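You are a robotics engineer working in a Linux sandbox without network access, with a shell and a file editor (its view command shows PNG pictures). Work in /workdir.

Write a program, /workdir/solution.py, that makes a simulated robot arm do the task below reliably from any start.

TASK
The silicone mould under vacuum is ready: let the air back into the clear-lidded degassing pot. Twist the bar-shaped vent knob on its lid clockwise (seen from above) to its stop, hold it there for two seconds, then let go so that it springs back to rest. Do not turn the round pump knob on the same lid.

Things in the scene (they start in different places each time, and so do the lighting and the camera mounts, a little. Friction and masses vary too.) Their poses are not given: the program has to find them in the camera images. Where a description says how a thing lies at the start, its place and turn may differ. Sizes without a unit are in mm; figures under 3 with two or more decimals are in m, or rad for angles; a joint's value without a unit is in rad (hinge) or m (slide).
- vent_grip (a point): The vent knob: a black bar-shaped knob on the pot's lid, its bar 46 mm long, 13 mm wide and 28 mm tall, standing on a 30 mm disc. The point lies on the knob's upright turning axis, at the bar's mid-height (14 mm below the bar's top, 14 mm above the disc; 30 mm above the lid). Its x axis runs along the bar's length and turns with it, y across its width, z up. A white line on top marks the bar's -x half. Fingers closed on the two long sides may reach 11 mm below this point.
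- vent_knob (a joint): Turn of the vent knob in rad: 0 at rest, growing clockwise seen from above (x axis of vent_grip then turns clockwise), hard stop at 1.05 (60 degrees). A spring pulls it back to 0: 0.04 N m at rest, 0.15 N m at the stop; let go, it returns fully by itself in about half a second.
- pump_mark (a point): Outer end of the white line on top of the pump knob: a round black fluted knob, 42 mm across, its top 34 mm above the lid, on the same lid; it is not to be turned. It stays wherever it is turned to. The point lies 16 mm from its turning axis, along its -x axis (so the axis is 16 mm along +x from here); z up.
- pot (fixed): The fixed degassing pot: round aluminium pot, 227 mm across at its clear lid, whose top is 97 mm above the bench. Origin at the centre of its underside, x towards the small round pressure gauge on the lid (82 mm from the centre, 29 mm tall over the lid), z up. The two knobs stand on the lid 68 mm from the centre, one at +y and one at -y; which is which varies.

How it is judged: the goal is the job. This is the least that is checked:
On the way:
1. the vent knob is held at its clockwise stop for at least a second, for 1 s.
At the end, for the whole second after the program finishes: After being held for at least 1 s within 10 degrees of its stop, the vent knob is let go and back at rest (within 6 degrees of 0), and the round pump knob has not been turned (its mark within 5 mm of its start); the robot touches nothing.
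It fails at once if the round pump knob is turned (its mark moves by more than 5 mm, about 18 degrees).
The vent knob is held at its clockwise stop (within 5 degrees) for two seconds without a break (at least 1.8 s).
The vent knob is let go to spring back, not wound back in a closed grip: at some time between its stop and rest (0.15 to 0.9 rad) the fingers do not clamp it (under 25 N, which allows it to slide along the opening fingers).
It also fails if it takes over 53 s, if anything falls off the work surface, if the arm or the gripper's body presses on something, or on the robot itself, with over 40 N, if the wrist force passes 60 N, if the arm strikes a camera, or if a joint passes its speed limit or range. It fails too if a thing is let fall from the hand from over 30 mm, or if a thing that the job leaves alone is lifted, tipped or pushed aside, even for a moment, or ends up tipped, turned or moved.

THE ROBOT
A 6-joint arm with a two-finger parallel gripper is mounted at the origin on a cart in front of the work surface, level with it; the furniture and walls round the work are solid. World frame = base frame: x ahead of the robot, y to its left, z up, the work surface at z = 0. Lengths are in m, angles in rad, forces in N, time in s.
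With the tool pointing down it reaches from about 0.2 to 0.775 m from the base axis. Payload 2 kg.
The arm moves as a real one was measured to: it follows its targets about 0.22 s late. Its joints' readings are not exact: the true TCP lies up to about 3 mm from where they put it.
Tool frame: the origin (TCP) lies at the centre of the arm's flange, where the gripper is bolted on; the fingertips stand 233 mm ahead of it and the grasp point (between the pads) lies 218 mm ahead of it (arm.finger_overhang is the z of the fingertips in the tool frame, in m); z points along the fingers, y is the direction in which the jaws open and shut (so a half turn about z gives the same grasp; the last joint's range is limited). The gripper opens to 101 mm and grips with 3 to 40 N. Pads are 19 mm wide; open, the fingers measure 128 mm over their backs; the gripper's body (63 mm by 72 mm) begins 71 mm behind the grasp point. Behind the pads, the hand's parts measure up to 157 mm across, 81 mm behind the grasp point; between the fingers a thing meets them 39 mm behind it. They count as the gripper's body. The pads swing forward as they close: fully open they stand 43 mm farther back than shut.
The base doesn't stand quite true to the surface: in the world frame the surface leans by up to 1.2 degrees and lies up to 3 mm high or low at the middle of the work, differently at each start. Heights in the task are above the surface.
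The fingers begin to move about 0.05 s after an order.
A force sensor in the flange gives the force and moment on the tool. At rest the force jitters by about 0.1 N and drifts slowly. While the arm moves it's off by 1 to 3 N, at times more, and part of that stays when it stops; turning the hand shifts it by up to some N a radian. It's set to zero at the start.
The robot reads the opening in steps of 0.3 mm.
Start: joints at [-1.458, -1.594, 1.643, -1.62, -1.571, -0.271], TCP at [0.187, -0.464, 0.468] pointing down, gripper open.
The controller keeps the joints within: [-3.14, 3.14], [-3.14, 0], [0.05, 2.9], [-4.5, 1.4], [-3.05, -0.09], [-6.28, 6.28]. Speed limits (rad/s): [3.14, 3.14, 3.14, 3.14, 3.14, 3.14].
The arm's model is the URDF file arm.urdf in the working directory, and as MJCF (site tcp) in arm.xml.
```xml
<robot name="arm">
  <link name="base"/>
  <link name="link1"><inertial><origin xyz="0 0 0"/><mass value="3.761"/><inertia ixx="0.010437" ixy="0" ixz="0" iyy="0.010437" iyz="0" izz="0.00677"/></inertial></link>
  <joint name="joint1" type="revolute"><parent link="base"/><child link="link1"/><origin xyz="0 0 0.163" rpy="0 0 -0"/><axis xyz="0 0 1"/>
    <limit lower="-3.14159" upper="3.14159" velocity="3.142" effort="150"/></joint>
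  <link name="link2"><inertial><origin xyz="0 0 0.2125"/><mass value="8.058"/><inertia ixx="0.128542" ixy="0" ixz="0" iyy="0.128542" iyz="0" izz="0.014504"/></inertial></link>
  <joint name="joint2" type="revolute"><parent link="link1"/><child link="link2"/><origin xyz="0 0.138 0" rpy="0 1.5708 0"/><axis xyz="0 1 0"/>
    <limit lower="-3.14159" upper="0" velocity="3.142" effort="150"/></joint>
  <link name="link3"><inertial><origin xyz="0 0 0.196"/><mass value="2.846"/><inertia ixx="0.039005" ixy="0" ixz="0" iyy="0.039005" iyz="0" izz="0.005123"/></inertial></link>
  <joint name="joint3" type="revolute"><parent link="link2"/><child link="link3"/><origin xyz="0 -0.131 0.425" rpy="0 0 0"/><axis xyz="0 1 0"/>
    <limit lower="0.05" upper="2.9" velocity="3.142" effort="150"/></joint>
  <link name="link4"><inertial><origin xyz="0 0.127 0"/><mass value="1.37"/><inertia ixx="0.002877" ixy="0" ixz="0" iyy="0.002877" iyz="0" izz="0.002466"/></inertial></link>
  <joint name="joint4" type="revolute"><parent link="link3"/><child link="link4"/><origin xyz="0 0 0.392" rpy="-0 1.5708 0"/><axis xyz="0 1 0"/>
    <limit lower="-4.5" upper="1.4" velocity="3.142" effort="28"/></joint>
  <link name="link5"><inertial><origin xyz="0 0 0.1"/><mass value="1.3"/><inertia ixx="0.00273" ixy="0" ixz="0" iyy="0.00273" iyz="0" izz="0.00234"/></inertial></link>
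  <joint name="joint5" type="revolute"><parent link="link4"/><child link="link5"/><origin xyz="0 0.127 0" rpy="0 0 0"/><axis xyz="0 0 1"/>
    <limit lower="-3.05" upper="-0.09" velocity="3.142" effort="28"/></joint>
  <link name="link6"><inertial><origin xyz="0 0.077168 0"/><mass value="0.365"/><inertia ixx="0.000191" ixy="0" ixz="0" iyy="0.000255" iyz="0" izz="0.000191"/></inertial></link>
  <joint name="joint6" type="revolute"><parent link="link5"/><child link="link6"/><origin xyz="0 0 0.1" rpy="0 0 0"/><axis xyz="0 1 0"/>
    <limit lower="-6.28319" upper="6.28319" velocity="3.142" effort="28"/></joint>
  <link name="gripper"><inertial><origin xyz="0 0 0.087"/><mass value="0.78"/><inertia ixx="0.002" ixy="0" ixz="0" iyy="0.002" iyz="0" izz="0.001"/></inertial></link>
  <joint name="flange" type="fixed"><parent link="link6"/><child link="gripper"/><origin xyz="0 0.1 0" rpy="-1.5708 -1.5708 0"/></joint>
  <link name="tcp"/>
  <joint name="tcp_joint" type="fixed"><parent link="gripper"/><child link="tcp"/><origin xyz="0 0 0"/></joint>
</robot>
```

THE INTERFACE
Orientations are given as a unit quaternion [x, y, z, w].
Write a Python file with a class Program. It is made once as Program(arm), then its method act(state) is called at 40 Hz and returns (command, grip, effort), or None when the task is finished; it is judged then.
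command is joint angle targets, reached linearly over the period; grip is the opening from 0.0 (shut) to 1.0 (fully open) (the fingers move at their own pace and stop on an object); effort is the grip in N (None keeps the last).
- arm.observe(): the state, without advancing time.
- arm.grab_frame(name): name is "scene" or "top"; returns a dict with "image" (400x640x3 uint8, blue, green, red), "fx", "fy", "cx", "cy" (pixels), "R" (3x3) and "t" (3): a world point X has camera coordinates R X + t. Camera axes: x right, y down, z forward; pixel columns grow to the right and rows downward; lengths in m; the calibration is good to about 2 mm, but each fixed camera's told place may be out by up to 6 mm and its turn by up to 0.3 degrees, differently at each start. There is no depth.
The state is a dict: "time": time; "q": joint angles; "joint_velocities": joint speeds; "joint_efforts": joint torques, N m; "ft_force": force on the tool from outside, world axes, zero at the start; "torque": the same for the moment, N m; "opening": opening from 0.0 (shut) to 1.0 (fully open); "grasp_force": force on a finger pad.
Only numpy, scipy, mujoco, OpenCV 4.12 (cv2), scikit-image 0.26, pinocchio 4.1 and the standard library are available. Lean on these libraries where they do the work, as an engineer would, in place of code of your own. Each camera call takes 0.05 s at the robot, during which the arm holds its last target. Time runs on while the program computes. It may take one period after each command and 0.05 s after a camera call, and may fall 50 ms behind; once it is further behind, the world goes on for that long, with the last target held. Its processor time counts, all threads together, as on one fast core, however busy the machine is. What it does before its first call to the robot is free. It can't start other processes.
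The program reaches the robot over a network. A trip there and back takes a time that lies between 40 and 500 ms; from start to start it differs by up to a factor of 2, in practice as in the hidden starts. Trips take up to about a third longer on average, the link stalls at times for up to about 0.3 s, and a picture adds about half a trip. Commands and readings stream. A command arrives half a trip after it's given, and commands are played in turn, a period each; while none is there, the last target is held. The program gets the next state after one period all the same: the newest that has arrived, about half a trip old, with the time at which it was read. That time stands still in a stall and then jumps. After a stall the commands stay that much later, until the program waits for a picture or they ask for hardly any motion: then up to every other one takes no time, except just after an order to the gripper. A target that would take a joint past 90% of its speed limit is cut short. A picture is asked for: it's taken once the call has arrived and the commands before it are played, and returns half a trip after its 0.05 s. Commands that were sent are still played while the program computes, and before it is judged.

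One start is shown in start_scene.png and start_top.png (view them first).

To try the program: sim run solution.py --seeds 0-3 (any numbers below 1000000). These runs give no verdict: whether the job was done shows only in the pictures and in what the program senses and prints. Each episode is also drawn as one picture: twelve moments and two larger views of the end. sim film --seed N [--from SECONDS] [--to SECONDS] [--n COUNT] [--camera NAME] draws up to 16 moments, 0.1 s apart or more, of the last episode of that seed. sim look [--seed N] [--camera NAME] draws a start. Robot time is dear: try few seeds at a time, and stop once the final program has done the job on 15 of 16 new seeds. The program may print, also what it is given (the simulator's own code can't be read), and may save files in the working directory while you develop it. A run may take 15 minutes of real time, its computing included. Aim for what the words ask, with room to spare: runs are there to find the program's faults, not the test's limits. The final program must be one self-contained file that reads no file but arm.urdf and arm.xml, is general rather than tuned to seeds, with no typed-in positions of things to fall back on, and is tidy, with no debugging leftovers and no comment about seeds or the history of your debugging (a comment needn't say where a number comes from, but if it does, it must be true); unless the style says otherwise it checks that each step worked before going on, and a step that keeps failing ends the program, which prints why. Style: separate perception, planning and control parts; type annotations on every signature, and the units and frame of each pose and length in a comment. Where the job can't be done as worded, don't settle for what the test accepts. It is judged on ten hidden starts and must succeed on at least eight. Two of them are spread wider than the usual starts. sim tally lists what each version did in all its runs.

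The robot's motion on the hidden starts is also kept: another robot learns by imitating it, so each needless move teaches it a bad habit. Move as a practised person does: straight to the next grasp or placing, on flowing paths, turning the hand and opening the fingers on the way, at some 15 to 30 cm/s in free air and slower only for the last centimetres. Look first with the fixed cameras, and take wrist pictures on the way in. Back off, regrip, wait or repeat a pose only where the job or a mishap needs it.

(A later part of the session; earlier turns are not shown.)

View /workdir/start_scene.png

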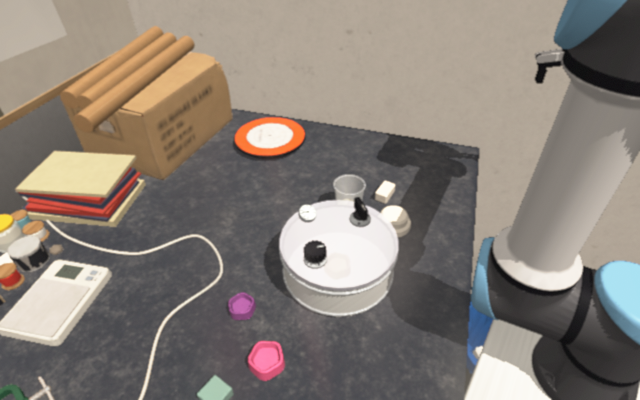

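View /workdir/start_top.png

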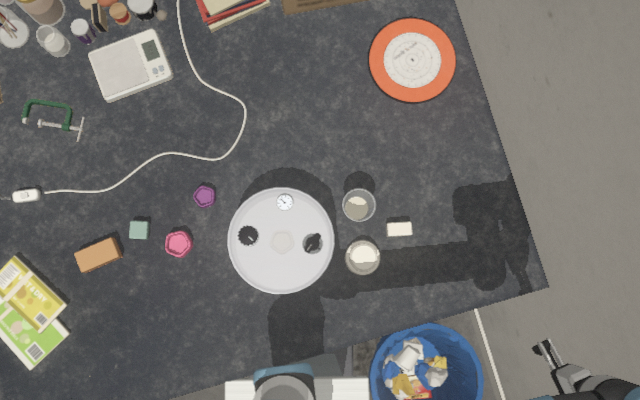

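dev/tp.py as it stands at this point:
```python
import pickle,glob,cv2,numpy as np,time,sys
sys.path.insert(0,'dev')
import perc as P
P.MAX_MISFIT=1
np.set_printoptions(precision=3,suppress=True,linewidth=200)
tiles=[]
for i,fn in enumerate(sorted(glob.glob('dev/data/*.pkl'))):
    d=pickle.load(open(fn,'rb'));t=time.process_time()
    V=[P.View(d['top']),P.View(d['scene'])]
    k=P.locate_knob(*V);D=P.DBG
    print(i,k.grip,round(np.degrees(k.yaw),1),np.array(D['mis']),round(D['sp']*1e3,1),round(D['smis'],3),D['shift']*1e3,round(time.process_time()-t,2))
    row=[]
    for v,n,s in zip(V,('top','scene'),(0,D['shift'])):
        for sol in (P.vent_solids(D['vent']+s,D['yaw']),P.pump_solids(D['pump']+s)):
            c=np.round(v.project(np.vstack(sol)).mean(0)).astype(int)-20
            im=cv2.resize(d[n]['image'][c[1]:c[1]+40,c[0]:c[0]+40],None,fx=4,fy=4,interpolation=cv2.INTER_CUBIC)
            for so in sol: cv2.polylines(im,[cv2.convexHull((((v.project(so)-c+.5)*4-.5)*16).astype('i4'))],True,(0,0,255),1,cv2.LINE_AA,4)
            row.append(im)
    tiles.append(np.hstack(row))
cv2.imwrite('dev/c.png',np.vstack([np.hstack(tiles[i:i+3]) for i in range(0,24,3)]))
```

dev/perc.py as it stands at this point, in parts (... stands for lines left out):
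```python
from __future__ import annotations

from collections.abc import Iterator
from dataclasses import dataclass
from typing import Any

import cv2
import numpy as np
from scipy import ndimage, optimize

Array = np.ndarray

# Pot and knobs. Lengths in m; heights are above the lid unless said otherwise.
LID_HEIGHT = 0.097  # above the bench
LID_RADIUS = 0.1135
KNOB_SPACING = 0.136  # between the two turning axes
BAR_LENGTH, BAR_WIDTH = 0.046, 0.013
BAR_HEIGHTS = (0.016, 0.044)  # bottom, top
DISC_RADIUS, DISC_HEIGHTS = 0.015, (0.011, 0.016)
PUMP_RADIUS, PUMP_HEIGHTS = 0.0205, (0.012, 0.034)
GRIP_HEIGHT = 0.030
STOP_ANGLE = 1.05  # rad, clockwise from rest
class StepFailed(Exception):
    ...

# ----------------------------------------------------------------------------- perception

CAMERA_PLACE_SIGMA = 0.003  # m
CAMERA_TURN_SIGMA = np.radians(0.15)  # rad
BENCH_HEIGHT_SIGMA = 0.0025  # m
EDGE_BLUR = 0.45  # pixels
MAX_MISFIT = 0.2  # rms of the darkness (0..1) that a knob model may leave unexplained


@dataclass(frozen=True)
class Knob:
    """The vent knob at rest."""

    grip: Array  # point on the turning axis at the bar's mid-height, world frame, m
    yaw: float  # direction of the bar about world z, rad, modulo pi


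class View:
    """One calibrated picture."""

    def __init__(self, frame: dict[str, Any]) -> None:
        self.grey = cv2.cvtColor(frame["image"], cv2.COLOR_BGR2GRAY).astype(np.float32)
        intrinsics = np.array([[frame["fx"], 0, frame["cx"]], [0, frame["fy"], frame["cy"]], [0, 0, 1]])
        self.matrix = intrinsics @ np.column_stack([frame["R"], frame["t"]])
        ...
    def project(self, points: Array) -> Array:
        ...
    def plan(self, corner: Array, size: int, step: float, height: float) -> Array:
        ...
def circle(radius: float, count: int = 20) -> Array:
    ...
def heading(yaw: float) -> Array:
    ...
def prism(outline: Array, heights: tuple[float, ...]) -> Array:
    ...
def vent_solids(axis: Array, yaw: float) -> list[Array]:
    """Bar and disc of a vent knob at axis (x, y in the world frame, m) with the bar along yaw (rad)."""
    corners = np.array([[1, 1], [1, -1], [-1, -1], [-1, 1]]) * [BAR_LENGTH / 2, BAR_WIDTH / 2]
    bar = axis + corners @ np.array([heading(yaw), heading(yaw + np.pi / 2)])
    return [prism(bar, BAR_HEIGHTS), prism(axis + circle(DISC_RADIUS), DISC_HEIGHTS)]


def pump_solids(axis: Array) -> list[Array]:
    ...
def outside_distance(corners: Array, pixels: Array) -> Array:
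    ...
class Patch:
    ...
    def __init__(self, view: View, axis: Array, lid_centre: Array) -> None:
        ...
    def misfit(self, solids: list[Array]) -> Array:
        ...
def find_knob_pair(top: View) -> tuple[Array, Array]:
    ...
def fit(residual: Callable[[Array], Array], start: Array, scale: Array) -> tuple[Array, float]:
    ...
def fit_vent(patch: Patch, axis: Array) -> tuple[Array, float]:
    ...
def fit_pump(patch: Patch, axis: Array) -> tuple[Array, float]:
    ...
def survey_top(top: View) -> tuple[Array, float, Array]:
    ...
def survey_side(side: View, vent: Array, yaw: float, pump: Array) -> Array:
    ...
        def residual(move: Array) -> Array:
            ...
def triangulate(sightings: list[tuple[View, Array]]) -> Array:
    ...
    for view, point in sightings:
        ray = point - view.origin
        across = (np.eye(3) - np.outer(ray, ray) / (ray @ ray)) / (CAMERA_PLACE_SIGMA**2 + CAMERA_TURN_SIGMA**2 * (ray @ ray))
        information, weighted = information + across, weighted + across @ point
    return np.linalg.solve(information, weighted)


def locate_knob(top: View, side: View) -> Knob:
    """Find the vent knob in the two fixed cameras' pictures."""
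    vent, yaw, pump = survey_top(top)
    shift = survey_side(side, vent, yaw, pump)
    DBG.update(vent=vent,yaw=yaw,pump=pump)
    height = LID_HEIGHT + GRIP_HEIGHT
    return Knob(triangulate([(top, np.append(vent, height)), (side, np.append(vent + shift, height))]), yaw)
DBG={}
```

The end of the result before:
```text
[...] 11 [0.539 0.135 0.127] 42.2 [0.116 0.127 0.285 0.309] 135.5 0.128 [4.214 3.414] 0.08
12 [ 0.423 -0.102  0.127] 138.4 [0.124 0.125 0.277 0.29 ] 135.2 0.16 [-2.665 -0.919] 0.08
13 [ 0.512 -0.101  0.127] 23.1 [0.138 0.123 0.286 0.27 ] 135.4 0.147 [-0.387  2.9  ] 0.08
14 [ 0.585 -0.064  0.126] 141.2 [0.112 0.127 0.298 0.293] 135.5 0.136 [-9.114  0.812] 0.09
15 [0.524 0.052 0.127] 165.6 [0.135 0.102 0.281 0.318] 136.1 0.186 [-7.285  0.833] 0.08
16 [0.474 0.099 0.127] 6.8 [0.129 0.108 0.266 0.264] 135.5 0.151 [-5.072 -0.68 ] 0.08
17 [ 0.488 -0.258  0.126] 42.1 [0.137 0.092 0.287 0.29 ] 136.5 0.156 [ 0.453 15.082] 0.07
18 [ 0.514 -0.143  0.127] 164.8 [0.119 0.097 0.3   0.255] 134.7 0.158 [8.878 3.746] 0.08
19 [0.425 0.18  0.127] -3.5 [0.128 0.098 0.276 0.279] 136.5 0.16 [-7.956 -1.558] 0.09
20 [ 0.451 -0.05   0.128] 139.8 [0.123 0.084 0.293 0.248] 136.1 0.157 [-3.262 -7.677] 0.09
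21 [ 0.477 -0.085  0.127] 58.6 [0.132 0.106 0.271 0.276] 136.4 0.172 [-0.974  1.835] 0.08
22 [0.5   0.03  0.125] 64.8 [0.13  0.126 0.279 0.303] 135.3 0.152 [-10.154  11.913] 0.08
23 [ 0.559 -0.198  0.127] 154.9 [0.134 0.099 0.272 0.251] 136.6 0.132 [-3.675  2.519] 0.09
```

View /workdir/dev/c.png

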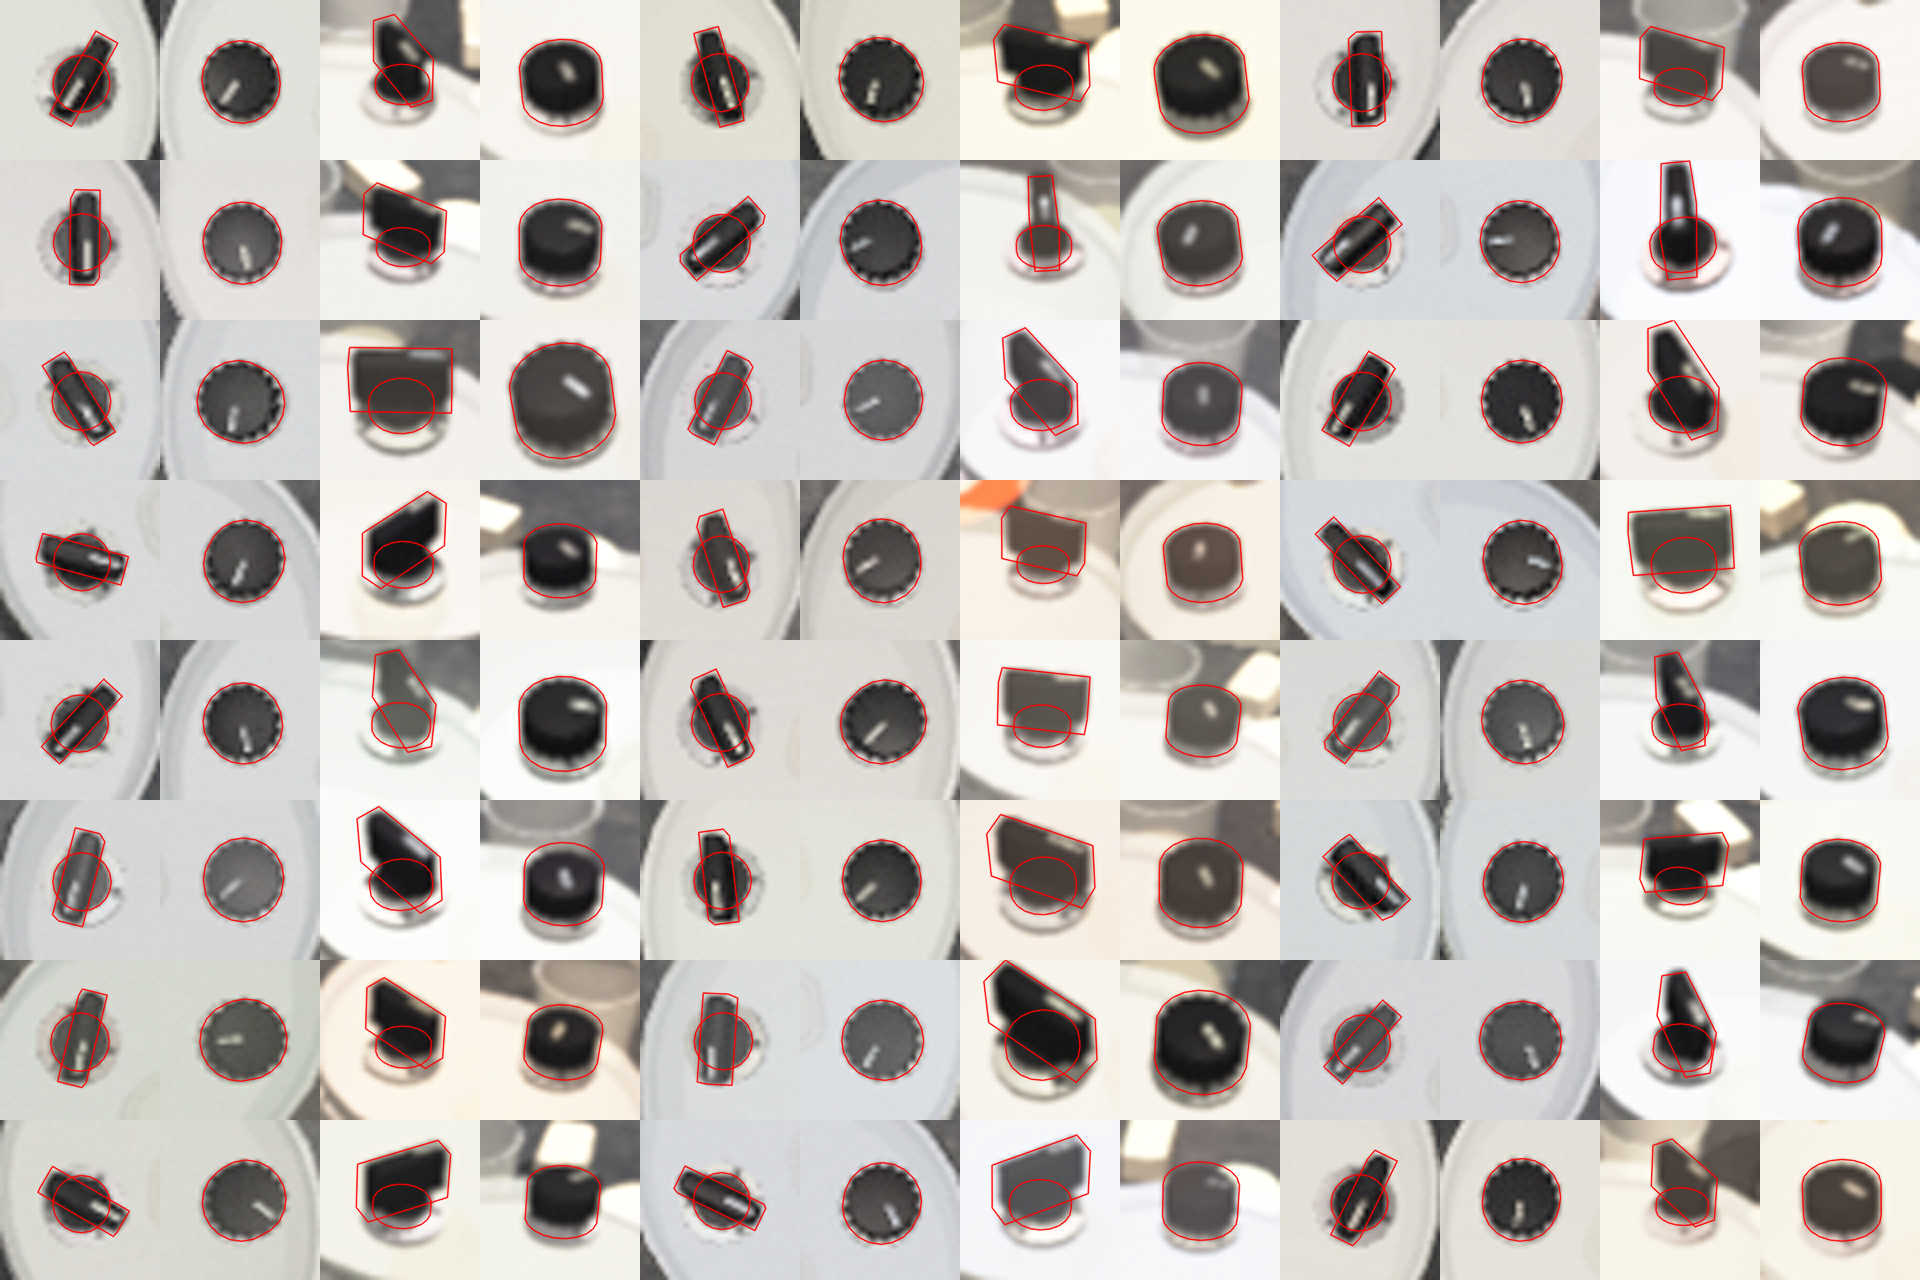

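```bash
cd /workdir; python3 - <<'E'
s=open('dev/perc.py').read()
s=s.replace("from collections.abc import Iterator","from collections.abc import Callable, Generator")
s=s.replace("import numpy as np\nfrom scipy import ndimage, optimize","import mujoco\nimport numpy as np\nfrom scipy import interpolate, ndimage, optimize\nfrom scipy.spatial.transform import Rotation")
s=s.replace("""    corners = np.array([[1, 1], [1, -1], [-1, -1], [-1, 1]]) * [BAR_LENGTH / 2, BAR_WIDTH / 2]
    bar = axis + corners @ np.array([heading(yaw), heading(yaw + np.pi / 2)])
""","""    reach = (BAR_LENGTH - BAR_WIDTH) / 2 * heading(yaw)
    bar = np.vstack([axis + end + circle(BAR_WIDTH / 2, 12) for end in (reach, -reach)])
""")
open('dev/perc.py','w').write(s)
E
python3 dev/tp.py | cut -c1-110 | head -12
cat dev/perc.py > dev/exp.py; cat >> dev/exp.py <<'E'
import pickle,time
DT=.025
class Kin:
    def __init__(s):
        s.m=mujoco.MjModel.from_xml_path('arm.xml');s.d=mujoco.MjData(s.m)
    def fk(s,q):
        s.d.qpos[:]=q;mujoco.mj_kinematics(s.m,s.d);return s.d.site_xpos[0].copy(),s.d.site_xmat[0].reshape(3,3).copy()
    def ik(s,p,yaw,q):
        Rt=Rotation.from_euler('xz',[np.pi,yaw]).as_matrix();q=q.copy();J=np.zeros((6,6))
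        for _ in range(10):
            x,R=s.fk(q);e=np.r_[p-x,Rotation.from_matrix(Rt@R.T).as_rotvec()]
            if np.abs(e).max()<1e-6:break
            mujoco.mj_comPos(s.m,s.d);mujoco.mj_jacSite(s.m,s.d,J[:3],J[3:],0);q+=np.linalg.solve(J,e)
        return q
def mj(u): return u**3*(10-15*u+6*u*u)
class Program:
    def __init__(s,arm):
        s.arm=arm;s.k=Kin();s.g=s.run();s.log=[];s.ph=''
    def act(s,st):
        s.st=st
        c=next(s.g,None)
        if c is None:
            pickle.dump(s.log,open('dev/log_%d.pkl'%time.time_ns(),'wb'));return None
        p,yaw,w,e=c;s.q=s.k.ik(p,yaw,s.q)
        x,R=s.k.fk(st['q'])
        s.log.append(dict(st,cp=p.copy(),cyaw=yaw,cw=w,ph=s.ph,p=x+R[:,2]*.2335,yaw=np.arctan2(R[1,0],R[0,0])))
        return s.q,w/.101,e
    def run(s):
        s.q=s.st['q'].copy()
        k=locate_knob(View(s.arm.grab_frame('top')),View(s.arm.grab_frame('scene')))
        p0,R=s.k.fk(s.q);y0=np.arctan2(R[1,0],R[0,0]);y1=y0+(k.yaw-y0+np.pi/2)%np.pi-np.pi/2
        print(k,y0,y1)
        p1=k.grip+[0,0,.2335-.003]
        b=interpolate.BPoly(np.array([p0,p1+[0,0,.11],p1+[0,0,.09],p1])[:,None],[0,1])
        s.ph='app'
        for u in np.linspace(0,1,140): yield b(mj(u)),y0+(y1-y0)*mj(min(1,u/.7)),.05 if u>.3 else .101,15
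        for u in range(20): yield p1,y1,.05,15
        s.ph='close'
        for u in range(70): yield p1,y1,0,15
        s.ph='sweep'
        n=heading(y1+np.pi/2);sg=np.sign(s.st['ft_force'][:2]@n);d=np.r_[n*sg,0]*((s.st['opening']*.101-.013)/2+.003)
        for u in np.linspace(0,1,80): yield p1+d*u,y1,0,15
        for u in range(20): yield p1+d,y1,0,15
        for u in np.linspace(0,1,30): yield p1+d-np.r_[n*sg,0]*.003*u,y1,0,15
        p1=p1+d-np.r_[n*sg,0]*.003
        for u in range(20): yield p1,y1,0,25
        s.ph='turn'
        for u in np.linspace(0,1,120): yield p1,y1-1.2*u,0,25
        for u in range(40): yield p1,y1-1.2,0,25
        s.ph='open'
        for u in range(50): yield p1,y1-1.2,.066,25
        for u in np.linspace(0,1,40): yield p1+[0,0,.06*mj(u)],y1-1.2,.066,25
E
cat > dev/plot.py <<'E'
import pickle,glob,sys,numpy as np,cv2
fs=sorted(glob.glob('dev/log_*.pkl'))[-int(sys.argv[1]):]
cols=[]
for f in fs:
    L=pickle.load(open(f,'rb'));i0=next(i for i,l in enumerate(L) if l['ph']=='close')-20;L=L[i0:]
    A=lambda k:np.array([l[k] for l in L])
    yaw=np.unwrap(A('yaw'));x=np.c_[np.cos(yaw),np.sin(yaw)];n=np.c_[-np.sin(yaw),np.cos(yaw)];F=A('ft_force');p=A('p');cp=A('cp')
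    ref=cp[20,:2]
    P=[('Fn Fx Fz',[(F[:,:2]*n).sum(1),(F[:,:2]*x).sum(1),F[:,2]]),('Mz',[A('torque')[:,2]]),('open mm',[np.minimum(A('opening')*101,30)]),('grasp',[A('grasp_force')]),
       ('p.n0 p.x0 cmd',[(p[:,:2]-ref)@n[20]*1e3,(p[:,:2]-ref)@x[20]*1e3,(cp[:,:2]-ref)@n[20]*1e3,(cp[:,:2]-ref)@x[20]*1e3]),('yaw',[np.degrees(yaw[20]-yaw),np.degrees(A('cyaw')[20]-A('cyaw'))])]
    W=1900//max(len(fs),2);ims=[]
    for name,ys in P:
        im=np.full((200,W,3),255,'u1');lo=min(y.min() for y in ys);hi=max(y.max() for y in ys)+1e-6
        Y=lambda y:185-(y-lo)/(hi-lo)*165;X=lambda i:50+i/len(L)*(W-55)
        for v in np.linspace(lo,hi,5): cv2.line(im,(50,int(Y(v))),(W,int(Y(v))),(225,)*3);cv2.putText(im,'%.2f'%v,(0,int(Y(v))),0,.4,(0,0,0))
        for i in range(0,len(L),40): cv2.line(im,(int(X(i)),0),(int(X(i)),200),(235,)*3)
        for i in range(1,len(L)):
            if L[i]['ph']!=L[i-1]['ph']: cv2.line(im,(int(X(i)),0),(int(X(i)),200),(120,)*3)
        for y,c in zip(ys,[(0,0,255),(0,150,0),(255,0,0),(200,0,200)]): cv2.polylines(im,[np.c_[X(np.arange(len(L))),Y(y)].astype('i4')],False,c,1,cv2.LINE_AA)
        cv2.putText(im,name,(60,14),0,.5,(0,0,0));ims.append(im)
    cols.append(np.vstack(ims))
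cv2.imwrite('dev/p.png',np.hstack(cols))
E
sim run dev/exp.py --seeds 0-1; python3 dev/plot.py 2
```

View /workdir/dev/p.png

```text
0 [ 0.557 -0.161  0.125] 148.6 [0.139 0.108 0.26  0.244] 136.4 0.133 [-13.225  13.62 ] 0.14
1 [0.629 0.007 0.127] 16.0 [0.131 0.092 0.274 0.244] 134.4 0.132 [0.575 2.144] 0.14
2 [ 0.52  -0.231  0.126] 2.6 [0.111 0.108 0.266 0.281] 136.1 0.112 [-10.921   1.68 ] 0.15
3 [ 0.551 -0.166  0.126] -0.3 [0.126 0.116 0.268 0.266] 135.9 0.134 [-0.82  12.036] 0.13
4 [ 0.59  -0.058  0.127] 128.1 [0.102 0.108 0.272 0.301] 134.7 0.133 [4.288 1.328] 0.15
5 [0.573 0.139 0.127] 132.0 [0.131 0.126 0.264 0.318] 136.2 0.141 [4.844 1.617] 0.14
6 [0.456 0.047 0.126] 30.7 [0.114 0.113 0.276 0.284] 135.5 0.125 [-6.813  3.681] 0.16
7 [0.523 0.045 0.127] 155.0 [0.106 0.086 0.278 0.303] 136.4 0.117 [5.423 1.108] 0.15
8 [0.445 0.092 0.127] 150.4 [0.119 0.101 0.266 0.254] 134.9 0.144 [2.007 4.487] 0.15
9 [ 0.488 -0.035  0.126] 75.0 [0.124 0.113 0.293 0.267] 135.5 0.143 [-12.333   4.401] 0.17
10 [ 0.633 -0.135  0.127] 18.6 [0.116 0.118 0.277 0.268] 135.3 0.129 [-2.237  3.42 ] 0.15
11 [0.539 0.135 0.127] 41.4 [0.107 0.127 0.274 0.309] 135.5 0.114 [4.311 3.343] 0.15
seed 0: ran (17.99 s)
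  peaks (forces smoothed over 0.04 s; joint_speed as a share of its limit): {'wrist_N': 17.86, 'joint_speed': 0.21}
  printed:
    Knob(grip=array([ 0.51969865, -0.23117542,  0.12642136]), yaw=0.045314064081334815) -1.1869883267939279 0.04531406408133476
seed 1: ran (17.94 s)
  peaks (forces smoothed over 0.04 s; joint_speed as a share of its limit): {'wrist_N': 31.8, 'joint_speed': 0.36}
  printed:
    Knob(grip=array([0.62944135, 0.00662335, 0.12681761]), yaw=0.2800710005876984) -1.1870003267939278 0.2800710005876983
seed 0 drawn, picture: /workdir/pics/film_26_0.png
seed 1 drawn, picture: /workdir/pics/film_26_1.png
2 run
```

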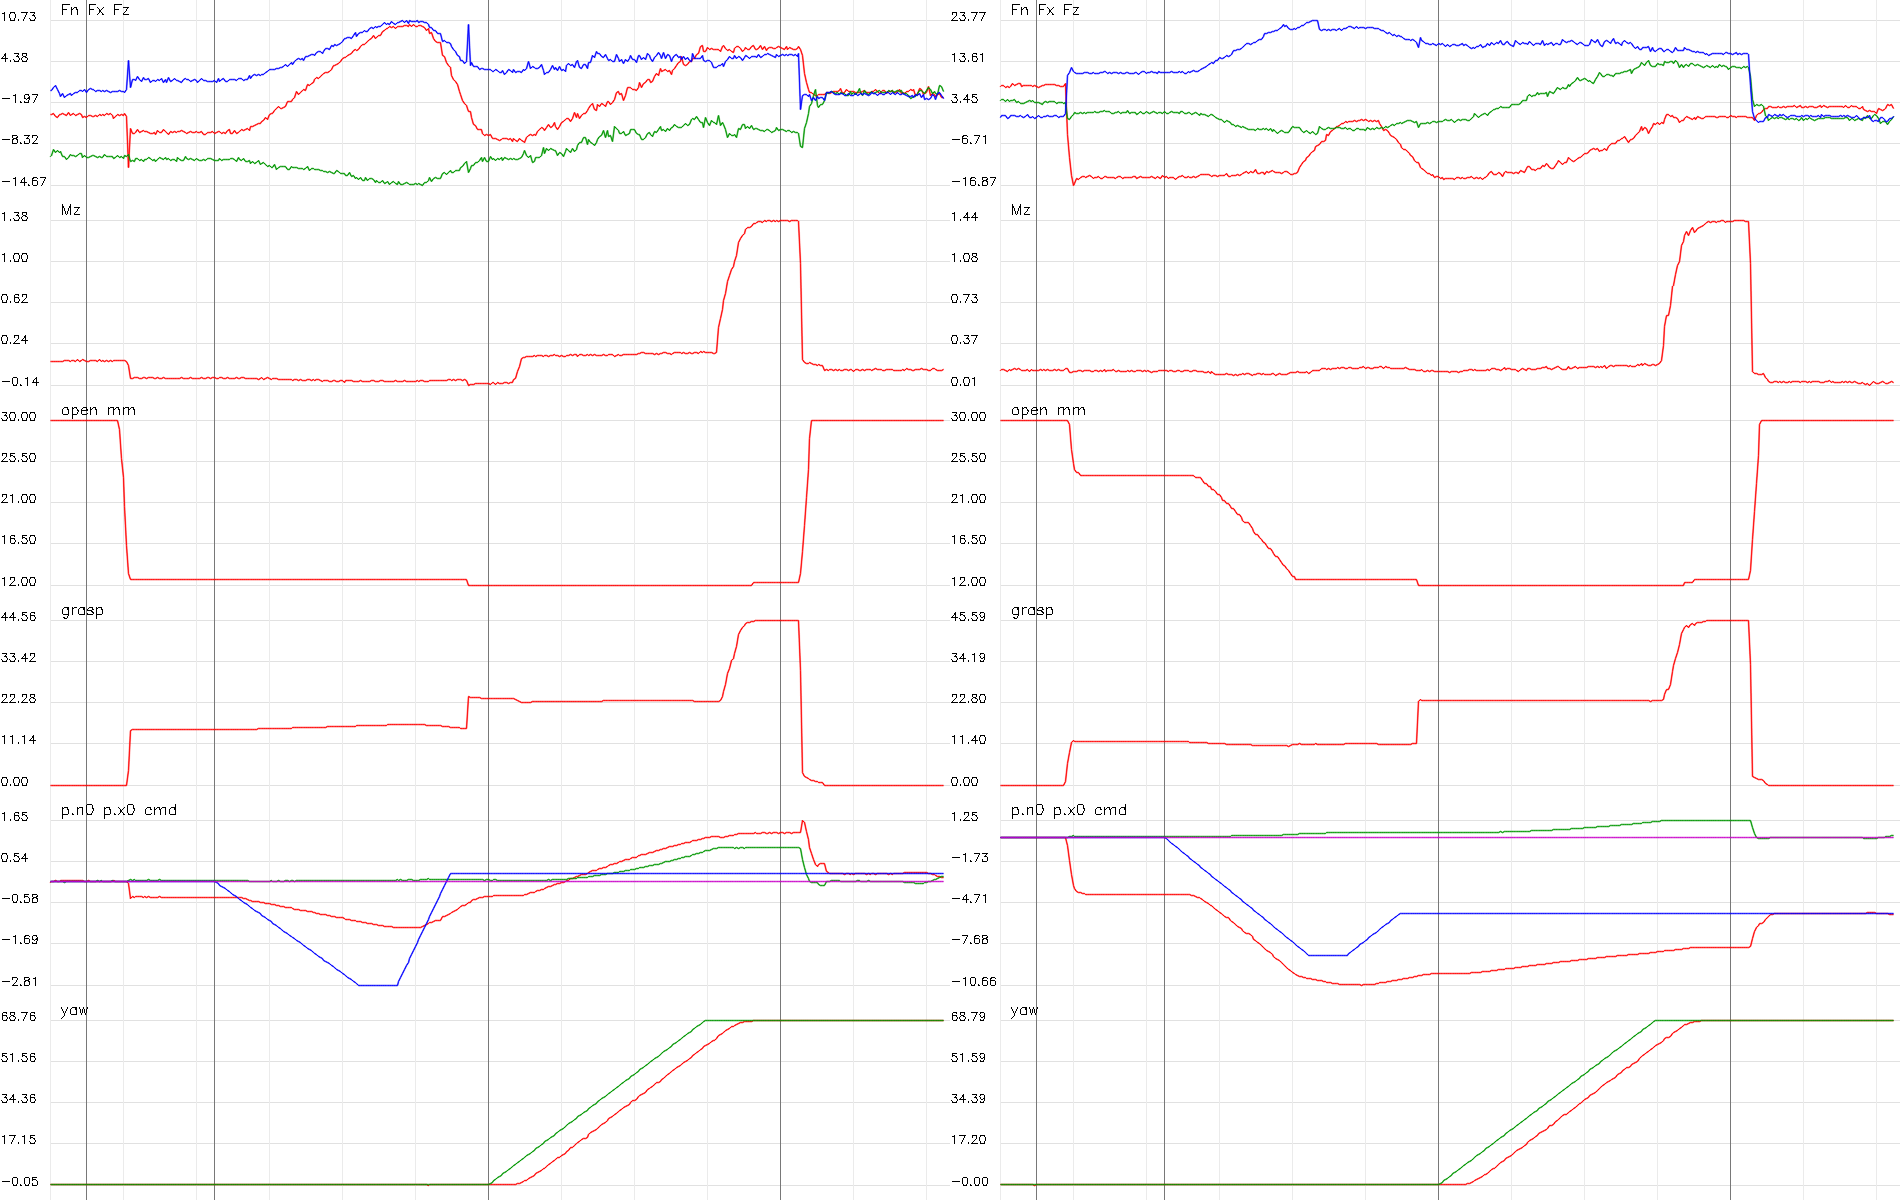

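```bash
cd /workdir; python3 - <<'E'
import re
s=open('dev/perc.py').read()
s=re.sub(r'\n    DBG.update\(.*','',s).replace('DBG={}\n','')
s='''"""Vent the degassing pot: twist the bar knob clockwise to its stop, hold it two seconds, let go.

Perception fits the knobs' silhouettes in the two fixed cameras, planning lays out the hand's
paths, and control centres the grip by touch, feels for the stop and checks each step.
The world frame is the robot's base frame.
"""

'''+s
s=s.replace('''    yaw: float  # direction of the bar about world z, rad, modulo pi
''','''    yaw: float  # direction of the bar about world z, rad, modulo pi
    side_axis: Array  # the turning axis as the side camera has it: x, y in the world frame, m
    side_lid: Array  # the lid's centre as the side camera has it: x, y in the world frame, m
''')
s=s.replace("MAX_MISFIT = 0.2 ","MAX_MISFIT = 0.23 ")
s=s[:s.index('def locate_knob')]
s+='''def locate_knob(top: View, side: View) -> Knob:
    """Find the vent knob in the two fixed cameras' pictures."""
    vent, yaw, pump = survey_top(top)
    height = LID_HEIGHT + GRIP_HEIGHT
    sightings, shift = [(top, np.append(vent, height))], np.zeros(2)
    try:
        shift = survey_side(side, vent, yaw, pump)
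        sightings.append((side, np.append(vent + shift, height)))
    except StepFailed as reason:
        print(f"Going by the top camera alone: {reason}.")
    return Knob(triangulate(sightings), yaw, vent + shift, (vent + pump) / 2 + shift)


def turn_seen(side: View, knob: Knob) -> float:
    """The vent knob's clockwise turn from rest (rad) in a new side picture."""
    patch = Patch(side, knob.side_axis, knob.side_lid)
    turns = np.linspace(0, STOP_ANGLE, 13)
    return float(min(turns, key=lambda turn: np.sum(patch.misfit(vent_solids(knob.side_axis, knob.yaw - turn)) ** 2)))


# ----------------------------------------------------------------------------- planning

PERIOD = 0.025  # s
TRAVEL_SPEED = 0.28  # m/s
SPEED_UP, SLOW_DOWN = 0.6, 0.3  # m/s^2
TIP_DEPTH = 0.004  # m; the shut fingertips' place below the grip point
ARCH_HEIGHT = 0.11  # m; pulls the path above the knob so that it ends straight down
LIFT_HEIGHT = 0.09  # m
TWIST_TIME = 1.6  # s
TWIST_ANGLE = STOP_ANGLE + np.radians(2.5)  # rad; the excess is taken up by the pads


@dataclass(frozen=True)
class Pose:
    """The hand, pointing down."""

    tip: Array  # midway between the shut fingertips, world frame, m
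    yaw: float  # direction of the tool's x axis about world z, rad; the jaws move across it


def ease(share: Array) -> Array:
    """Minimum-jerk blend from 0 to 1."""
    share = np.clip(share, 0, 1)
    return share**3 * (10 - 15 * share + 6 * share**2)


def timed_path(points: list[Array], yaws: tuple[float, float]) -> list[Pose]:
    """One pose per period along the Bezier curve of points (world frame, m), turning between yaws (rad) on the way."""
    curve = interpolate.BPoly(np.array(points)[:, None], [0, 1])(ease(np.linspace(0, 1, 400)))
    steps = np.linalg.norm(np.diff(curve, axis=0), axis=1)
    along = np.append(0, np.cumsum(steps))
    middle = along[:-1] + steps / 2
    speed = np.sqrt(2 * np.minimum(SPEED_UP * middle, SLOW_DOWN * (along[-1] - middle))).clip(1e-3, TRAVEL_SPEED)
    times = np.append(0, np.cumsum(steps / speed))
    shares = np.linspace(0, 1, int(times[-1] / PERIOD) + 2)[1:]
    tips = np.column_stack([np.interp(shares * times[-1], times, column) for column in curve.T])
    return [Pose(tip, yaws[0] + (yaws[1] - yaws[0]) * blend) for tip, blend in zip(tips, ease(shares / 0.85))]


def up(height: float) -> Array:
    """An upward step of height, world frame, m."""
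    return np.array([0, 0, height])


def plan_reach(start: Pose, knob: Knob) -> list[Pose]:
    """One sweep from start to astride the bar, by the lesser of the two turns of the hand."""
    yaw = start.yaw + (knob.yaw - start.yaw + np.pi / 2) % np.pi - np.pi / 2
    goal = knob.grip - up(TIP_DEPTH)
    above = goal + up(ARCH_HEIGHT)
    return timed_path([start.tip, (start.tip + 2 * above) / 3, above, goal], (start.yaw, yaw))


def plan_twist(yaw: float) -> Array:
    """The hand's yaw (rad) in each period of the clockwise twist from yaw."""
    return yaw - TWIST_ANGLE * ease(np.linspace(0, 1, round(TWIST_TIME / PERIOD)))


def plan_lift(start: Pose) -> list[Pose]:
    """Straight up, clear of the knob."""
    return timed_path([start.tip, start.tip + up(LIFT_HEIGHT)], (start.yaw, start.yaw))


def plan_return(start: Pose, home: Pose) -> list[Pose]:
    """Up and back to home, out of the cameras' way."""
    return timed_path([start.tip, start.tip + up(ARCH_HEIGHT), home.tip], (start.yaw, home.yaw))


class Kinematics:
    """Joint angles (rad) to hand poses and back."""

    def __init__(self, overhang: float) -> None:
        """overhang: z of the shut fingertips in the tool frame, m."""
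        self.model = mujoco.MjModel.from_xml_path("arm.xml")
        self.data = mujoco.MjData(self.model)
        self.site = self.data.site("tcp")
        self.overhang = overhang

    def pose(self, joints: Array) -> Pose:
        """Where joints put the hand."""
        self.data.qpos[:] = joints
        mujoco.mj_kinematics(self.model, self.data)
        axes = self.site.xmat.reshape(3, 3)
        return Pose(self.site.xpos + self.overhang * axes[:, 2], float(np.arctan2(axes[1, 0], axes[0, 0])))

    def joints(self, pose: Pose, guess: Array) -> Array:
        """The joint angles near guess that give pose."""
        wanted = Rotation.from_euler("xz", [np.pi, pose.yaw]).as_matrix()
        joints, jacobian = guess.copy(), np.zeros((6, 6))
        for _ in range(20):
            self.pose(joints)
            turn = Rotation.from_matrix(wanted @ self.site.xmat.reshape(3, 3).T).as_rotvec()
            error = np.concatenate([pose.tip + up(self.overhang) - self.site.xpos, turn])
            if np.abs(error).max() < 1e-5:
                if np.all((joints > self.model.jnt_range[:, 0]) & (joints < self.model.jnt_range[:, 1])):
                    return joints
                break
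            mujoco.mj_comPos(self.model, self.data)
            mujoco.mj_jacSite(self.model, self.data, jacobian[:3], jacobian[3:], self.site.id)
            joints += np.linalg.lstsq(jacobian, error, rcond=None)[0]
        raise StepFailed("the knob is out of the arm's reach")


# ----------------------------------------------------------------------------- control

FULL_OPENING = 0.101  # m
CLEAR_OPENING = 0.066  # m; the bar can spin freely between the pads
WIDTH_TOLERANCE = 0.001  # m
TOUCH_EFFORT, TWIST_EFFORT = 9.0, 18.0  # N
CONTACT_FORCE = 3.0  # N on a pad
MAX_FORCE = 45.0  # N at the wrist
FOLLOW_TIME = 0.12  # s; time constant with which the hand gives way to the knob
FOLLOW_SPEED = 0.03  # m/s
STOP_TORQUE, SLACK_TORQUE = 0.25, 0.15  # N m above the spring's: the stop is met, the stop is left
CREEP_RATE = np.radians(4)  # rad/s
CREEP_ANGLE = np.radians(15)  # rad
HOLD_TIME = 2.0  # s
REST_TOLERANCE = np.radians(12)  # rad; as finely as the side camera tells the knob's turn
ATTEMPTS = 3

Command = tuple[Array, float, float]  # joint targets in rad, opening from 0 to 1, grip in N
Steps = Generator[Command, None, None]


def periods(duration: float) -> range:
    """The control periods in duration (s)."""
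    return range(round(duration / PERIOD))


class Program:
    """Runs the job as a generator that yields one command per period."""

    def __init__(self, arm: Any) -> None:
        self.arm = arm
        self.kinematics = Kinematics(arm.finger_overhang)
        self.state = arm.observe()
        self.joints = np.array(self.state["q"])
        self.target = self.kinematics.pose(self.joints)
        self.opening, self.effort = FULL_OPENING, TOUCH_EFFORT  # m, N
        self.steps = self.run()

    def act(self, state: dict[str, Any]) -> Command | None:
        """The next command, or None when finished."""
        self.state = state
        return next(self.steps, None)

    @property
    def hand(self) -> Pose:
        """The hand's measured pose."""
        return self.kinematics.pose(self.state["q"])

    @property
    def width(self) -> float:
        """The measured gap between the pads, m."""
        return self.state["opening"] * FULL_OPENING

    def look(self, camera: str) -> View:
        """Take a picture."""
        return View(self.arm.grab_frame(camera))

    def command(self, pose: Pose) -> Command:
        """Make pose the target."""
        self.joints = self.kinematics.joints(pose, self.joints)
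        self.target = pose
        return self.joints, self.opening / FULL_OPENING, self.effort

    def guarded(self, pose: Pose) -> Command:
        """Make pose the target, unless the hand is pressing hard on something."""
        if np.linalg.norm(self.state["ft_force"]) > MAX_FORCE:
            raise StepFailed("the force on the wrist is too high")
        return self.command(pose)

    def follow(self, tip: Array, yaw: float) -> Command:
        """Ease the target towards tip (world frame, m), at yaw (rad).

        The gripped knob deflects the arm, so aiming at the measured fingertips unloads it. The knob
        sets that place, not the command, which keeps this steady however late the readings are.
        """
        velocity = (tip - self.target.tip) / FOLLOW_TIME
        velocity *= FOLLOW_SPEED / max(np.linalg.norm(velocity), FOLLOW_SPEED)
        return self.guarded(Pose(self.target.tip + velocity * PERIOD, yaw))

    def run(self) -> Steps:
        """The whole job, started afresh from home if a step fails."""
        home = self.target
        for attempt in range(1, ATTEMPTS + 1):
            try:
                knob = locate_knob(self.look("top"), self.look("scene"))
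                yield from self.reach(knob)
                yield from self.grip()
                yield from self.twist_and_hold()
                break
            except StepFailed as reason:
                print(f"Attempt {attempt} of {ATTEMPTS} failed: {reason}.")
            try:
                if self.target is not home:
                    yield from self.leave(plan_return(self.target, home))
                    self.target = home
            except StepFailed as reason:
                print(f"Giving up: {reason}.")
                return
        else:
            print("Giving up: the pot has not been vented.")
            return
        try:
            yield from self.leave(plan_lift(self.target))
            self.confirm_rest(knob)
            print("Done: the vent knob was held at its stop and is back at rest.")
        except StepFailed as reason:
            print(f"The vent knob was held at its stop, but {reason}.")

    def reach(self, knob: Knob) -> Steps:
        """Bring the open fingers astride the bar."""
        self.opening, self.effort = CLEAR_OPENING, TOUCH_EFFORT
        for pose in plan_reach(self.target, knob):
            yield self.guarded(pose)

    def grip(self) -> Steps:
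        """Close lightly; if one pad meets the bar first, move towards it by half the gap that is left."""
        across = np.append(heading(self.target.yaw + np.pi / 2), 0)  # the jaws' direction, world frame
        unloaded = self.state["ft_force"]
        self.opening = 0.0
        for _ in periods(5.0):
            gap = self.width - BAR_WIDTH
            if gap < -BAR_WIDTH / 2:
                raise StepFailed("the fingers closed on nothing")
            if self.state["grasp_force"] < CONTACT_FORCE and self.width > CLEAR_OPENING - 0.012:
                unloaded = self.state["ft_force"]
            if self.state["grasp_force"] < CONTACT_FORCE:
                yield self.guarded(self.target)
            elif gap > WIDTH_TOLERANCE:
                side = np.sign((self.state["ft_force"] - unloaded) @ across)
                yield self.follow(self.hand.tip + side * gap / 2 * across, self.target.yaw)
            else:
                return
        raise StepFailed("the fingers did not close on both sides of the bar")

    def twist_and_hold(self) -> Steps:
        """Twist clockwise until the torque shows the stop, and stay there for HOLD_TIME without a break."""
        self.effort = TWIST_EFFORT
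        rest_yaw, twist = self.target.yaw, plan_twist(self.target.yaw)
        spring_torque = self.state["torque"][2]  # N m about world z, with the sensor's offset
        met_at = None  # s
        for period in periods(TWIST_TIME + CREEP_ANGLE / CREEP_RATE + 2 * HOLD_TIME):
            if self.width < BAR_WIDTH / 2:
                raise StepFailed("the bar slipped out of the fingers")
            turned = (rest_yaw - self.hand.yaw + np.pi) % (2 * np.pi) - np.pi
            if turned < 0.8 * STOP_ANGLE:
                spring_torque += 0.3 * (self.state["torque"][2] - spring_torque)
            elif self.state["torque"][2] - spring_torque < (STOP_TORQUE if met_at is None else SLACK_TORQUE):
                met_at = None
            elif met_at is None:
                met_at = self.state["time"]
            elif self.state["time"] - met_at >= HOLD_TIME:
                return
            yaw = self.target.yaw
            if period < len(twist):
                yaw = twist[period]
            elif met_at is None and turned > TWIST_ANGLE - np.radians(0.5):
                yaw = max(yaw - CREEP_RATE * PERIOD, twist[-1] - CREEP_ANGLE)
            yield self.follow(self.hand.tip, yaw)
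        raise StepFailed("the knob's stop was not felt for long enough")

    def leave(self, path: list[Pose]) -> Steps:
        """Open the fingers where they are and, once they are off the bar, move away along path."""
        self.opening = CLEAR_OPENING
        for _ in periods(3.0):
            yield self.command(self.target)
            if self.width > 2 * BAR_WIDTH:
                break
        else:
            raise StepFailed("the fingers did not open")
        for pose in path:
            yield self.command(pose)

    def confirm_rest(self, knob: Knob) -> None:
        """Check in the side camera that the knob has sprung back."""
        if all(turn_seen(self.look("scene"), knob) > REST_TOLERANCE for _ in range(ATTEMPTS)):
            raise StepFailed("the side picture does not show it back at rest")
'''
open('solution.py','w').write(s)
E
cat > dev/tail.py <<'E'


import pickle as _pk, time as _tm
_Base=Program
class Program(_Base):
    def __init__(s,arm):
        s.log=[];s.ph='app';s.pics=[];super().__init__(arm)
    def look(s,c):
        f=s.arm.grab_frame(c);s.pics.append(f);return View(f)
    def reach(s,k): s.ph='app';s.knob=k;return super().reach(k)
    def grip(s): s.ph='close';return super().grip()
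    def twist_and_hold(s): s.ph='turn';return super().twist_and_hold()
    def leave(s,p): s.ph='open';return super().leave(p)
    def act(s,st):
        c=super().act(st);h=s.hand
        s.log.append(dict(st,cp=s.target.tip.copy(),cyaw=s.target.yaw,ph=s.ph,p=h.tip,yaw=h.yaw))
        if c is None:
            L=s.log;k=s.knob;T=[l for l in L if l['ph']=='turn'];b=[l for l in L if l['ph']=='close'][0]
            if T:
                mz=np.array([l['torque'][2] for l in L])-b['torque'][2];t=np.array([l['time'] for l in L]);on=t[mz>.4]
                print('grip',k.grip.round(3),'err0',((T[0]['p']-k.grip+up(TIP_DEPTH))*1e3).round(1),'err1',((T[-1]['p']-k.grip+up(TIP_DEPTH))*1e3).round(1),'turn %.1f Mz %.2f hold %.2f close %.2f seen %.0f'%(np.degrees(T[0]['cyaw']-T[-1]['cyaw']),mz.max(),on[-1]-on[0],T[0]['time']-b['time'],np.degrees(turn_seen(View(s.pics[-1]),k))))
            L[0]['pics']=s.pics;L[0]['knob']=dict(k.__dict__)
            _pk.dump(L,open('dev/log_%d.pkl'%_tm.time_ns(),'wb'))
        return c
E
cat solution.py dev/tail.py > dev/logged.py; sim run dev/logged.py --seeds 0-3; python3 dev/plot.py 4
```

View /workdir/dev/p.png

```text
seed 0: ran (11.29 s)
  peaks (forces smoothed over 0.04 s; joint_speed as a share of its limit): {'wrist_N': 8.91, 'joint_speed': 0.39}
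  printed:
    Done: the vent knob was held at its stop and is back at rest.
    grip [ 0.52  -0.231  0.126] err0 [ 0.  -0.3  0.2] err1 [1.1 1.7 0.5] turn 63.9 Mz 0.53 hold 2.08 close 0.73 seen 10
seed 1: ran (12.84 s)
  peaks (forces smoothed over 0.04 s; joint_speed as a share of its limit): {'wrist_N': 18.47, 'joint_speed': 0.39}
  printed:
    The vent knob was held at its stop, but the side picture does not show it back at rest.
    grip [0.629 0.007 0.127] err0 [ 3.  -9.5  2.5] err1 [ 3.9 -8.2  3.1] turn 62.7 Mz 0.54 hold 2.17 close 1.30 seen 15
seed 2: ran (11.68 s)
  peaks (forces smoothed over 0.04 s; joint_speed as a share of its limit): {'wrist_N': 18.36, 'joint_speed': 0.39}
  printed:
    Done: the vent knob was held at its stop and is back at rest.
    grip [ 0.557 -0.161  0.125] err0 [-1.4 -2.7  0.9] err1 [ 1.1 -1.6  1.3] turn 63.6 Mz 0.56 hold 2.37 close 1.08 seen 5
seed 3: ran (11.39 s)
  peaks (forces smoothed over 0.04 s; joint_speed as a share of its limit): {'wrist_N': 6.78, 'joint_speed': 0.39}
  printed:
    Done: the vent knob was held at its stop and is back at rest.
    grip [ 0.551 -0.166  0.126] err0 [ 0.  -0.2  0.2] err1 [-0.6 -2.2  0.6] turn 63.1 Mz 0.51 hold 2.31 close 0.75 seen 10
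seed 0 drawn, picture: /workdir/pics/film_30_0.png
seed 1 drawn, picture: /workdir/pics/film_30_1.png
seed 2 drawn, picture: /workdir/pics/film_30_2.png
seed 3 drawn, picture: /workdir/pics/film_30_3.png
4 run
```

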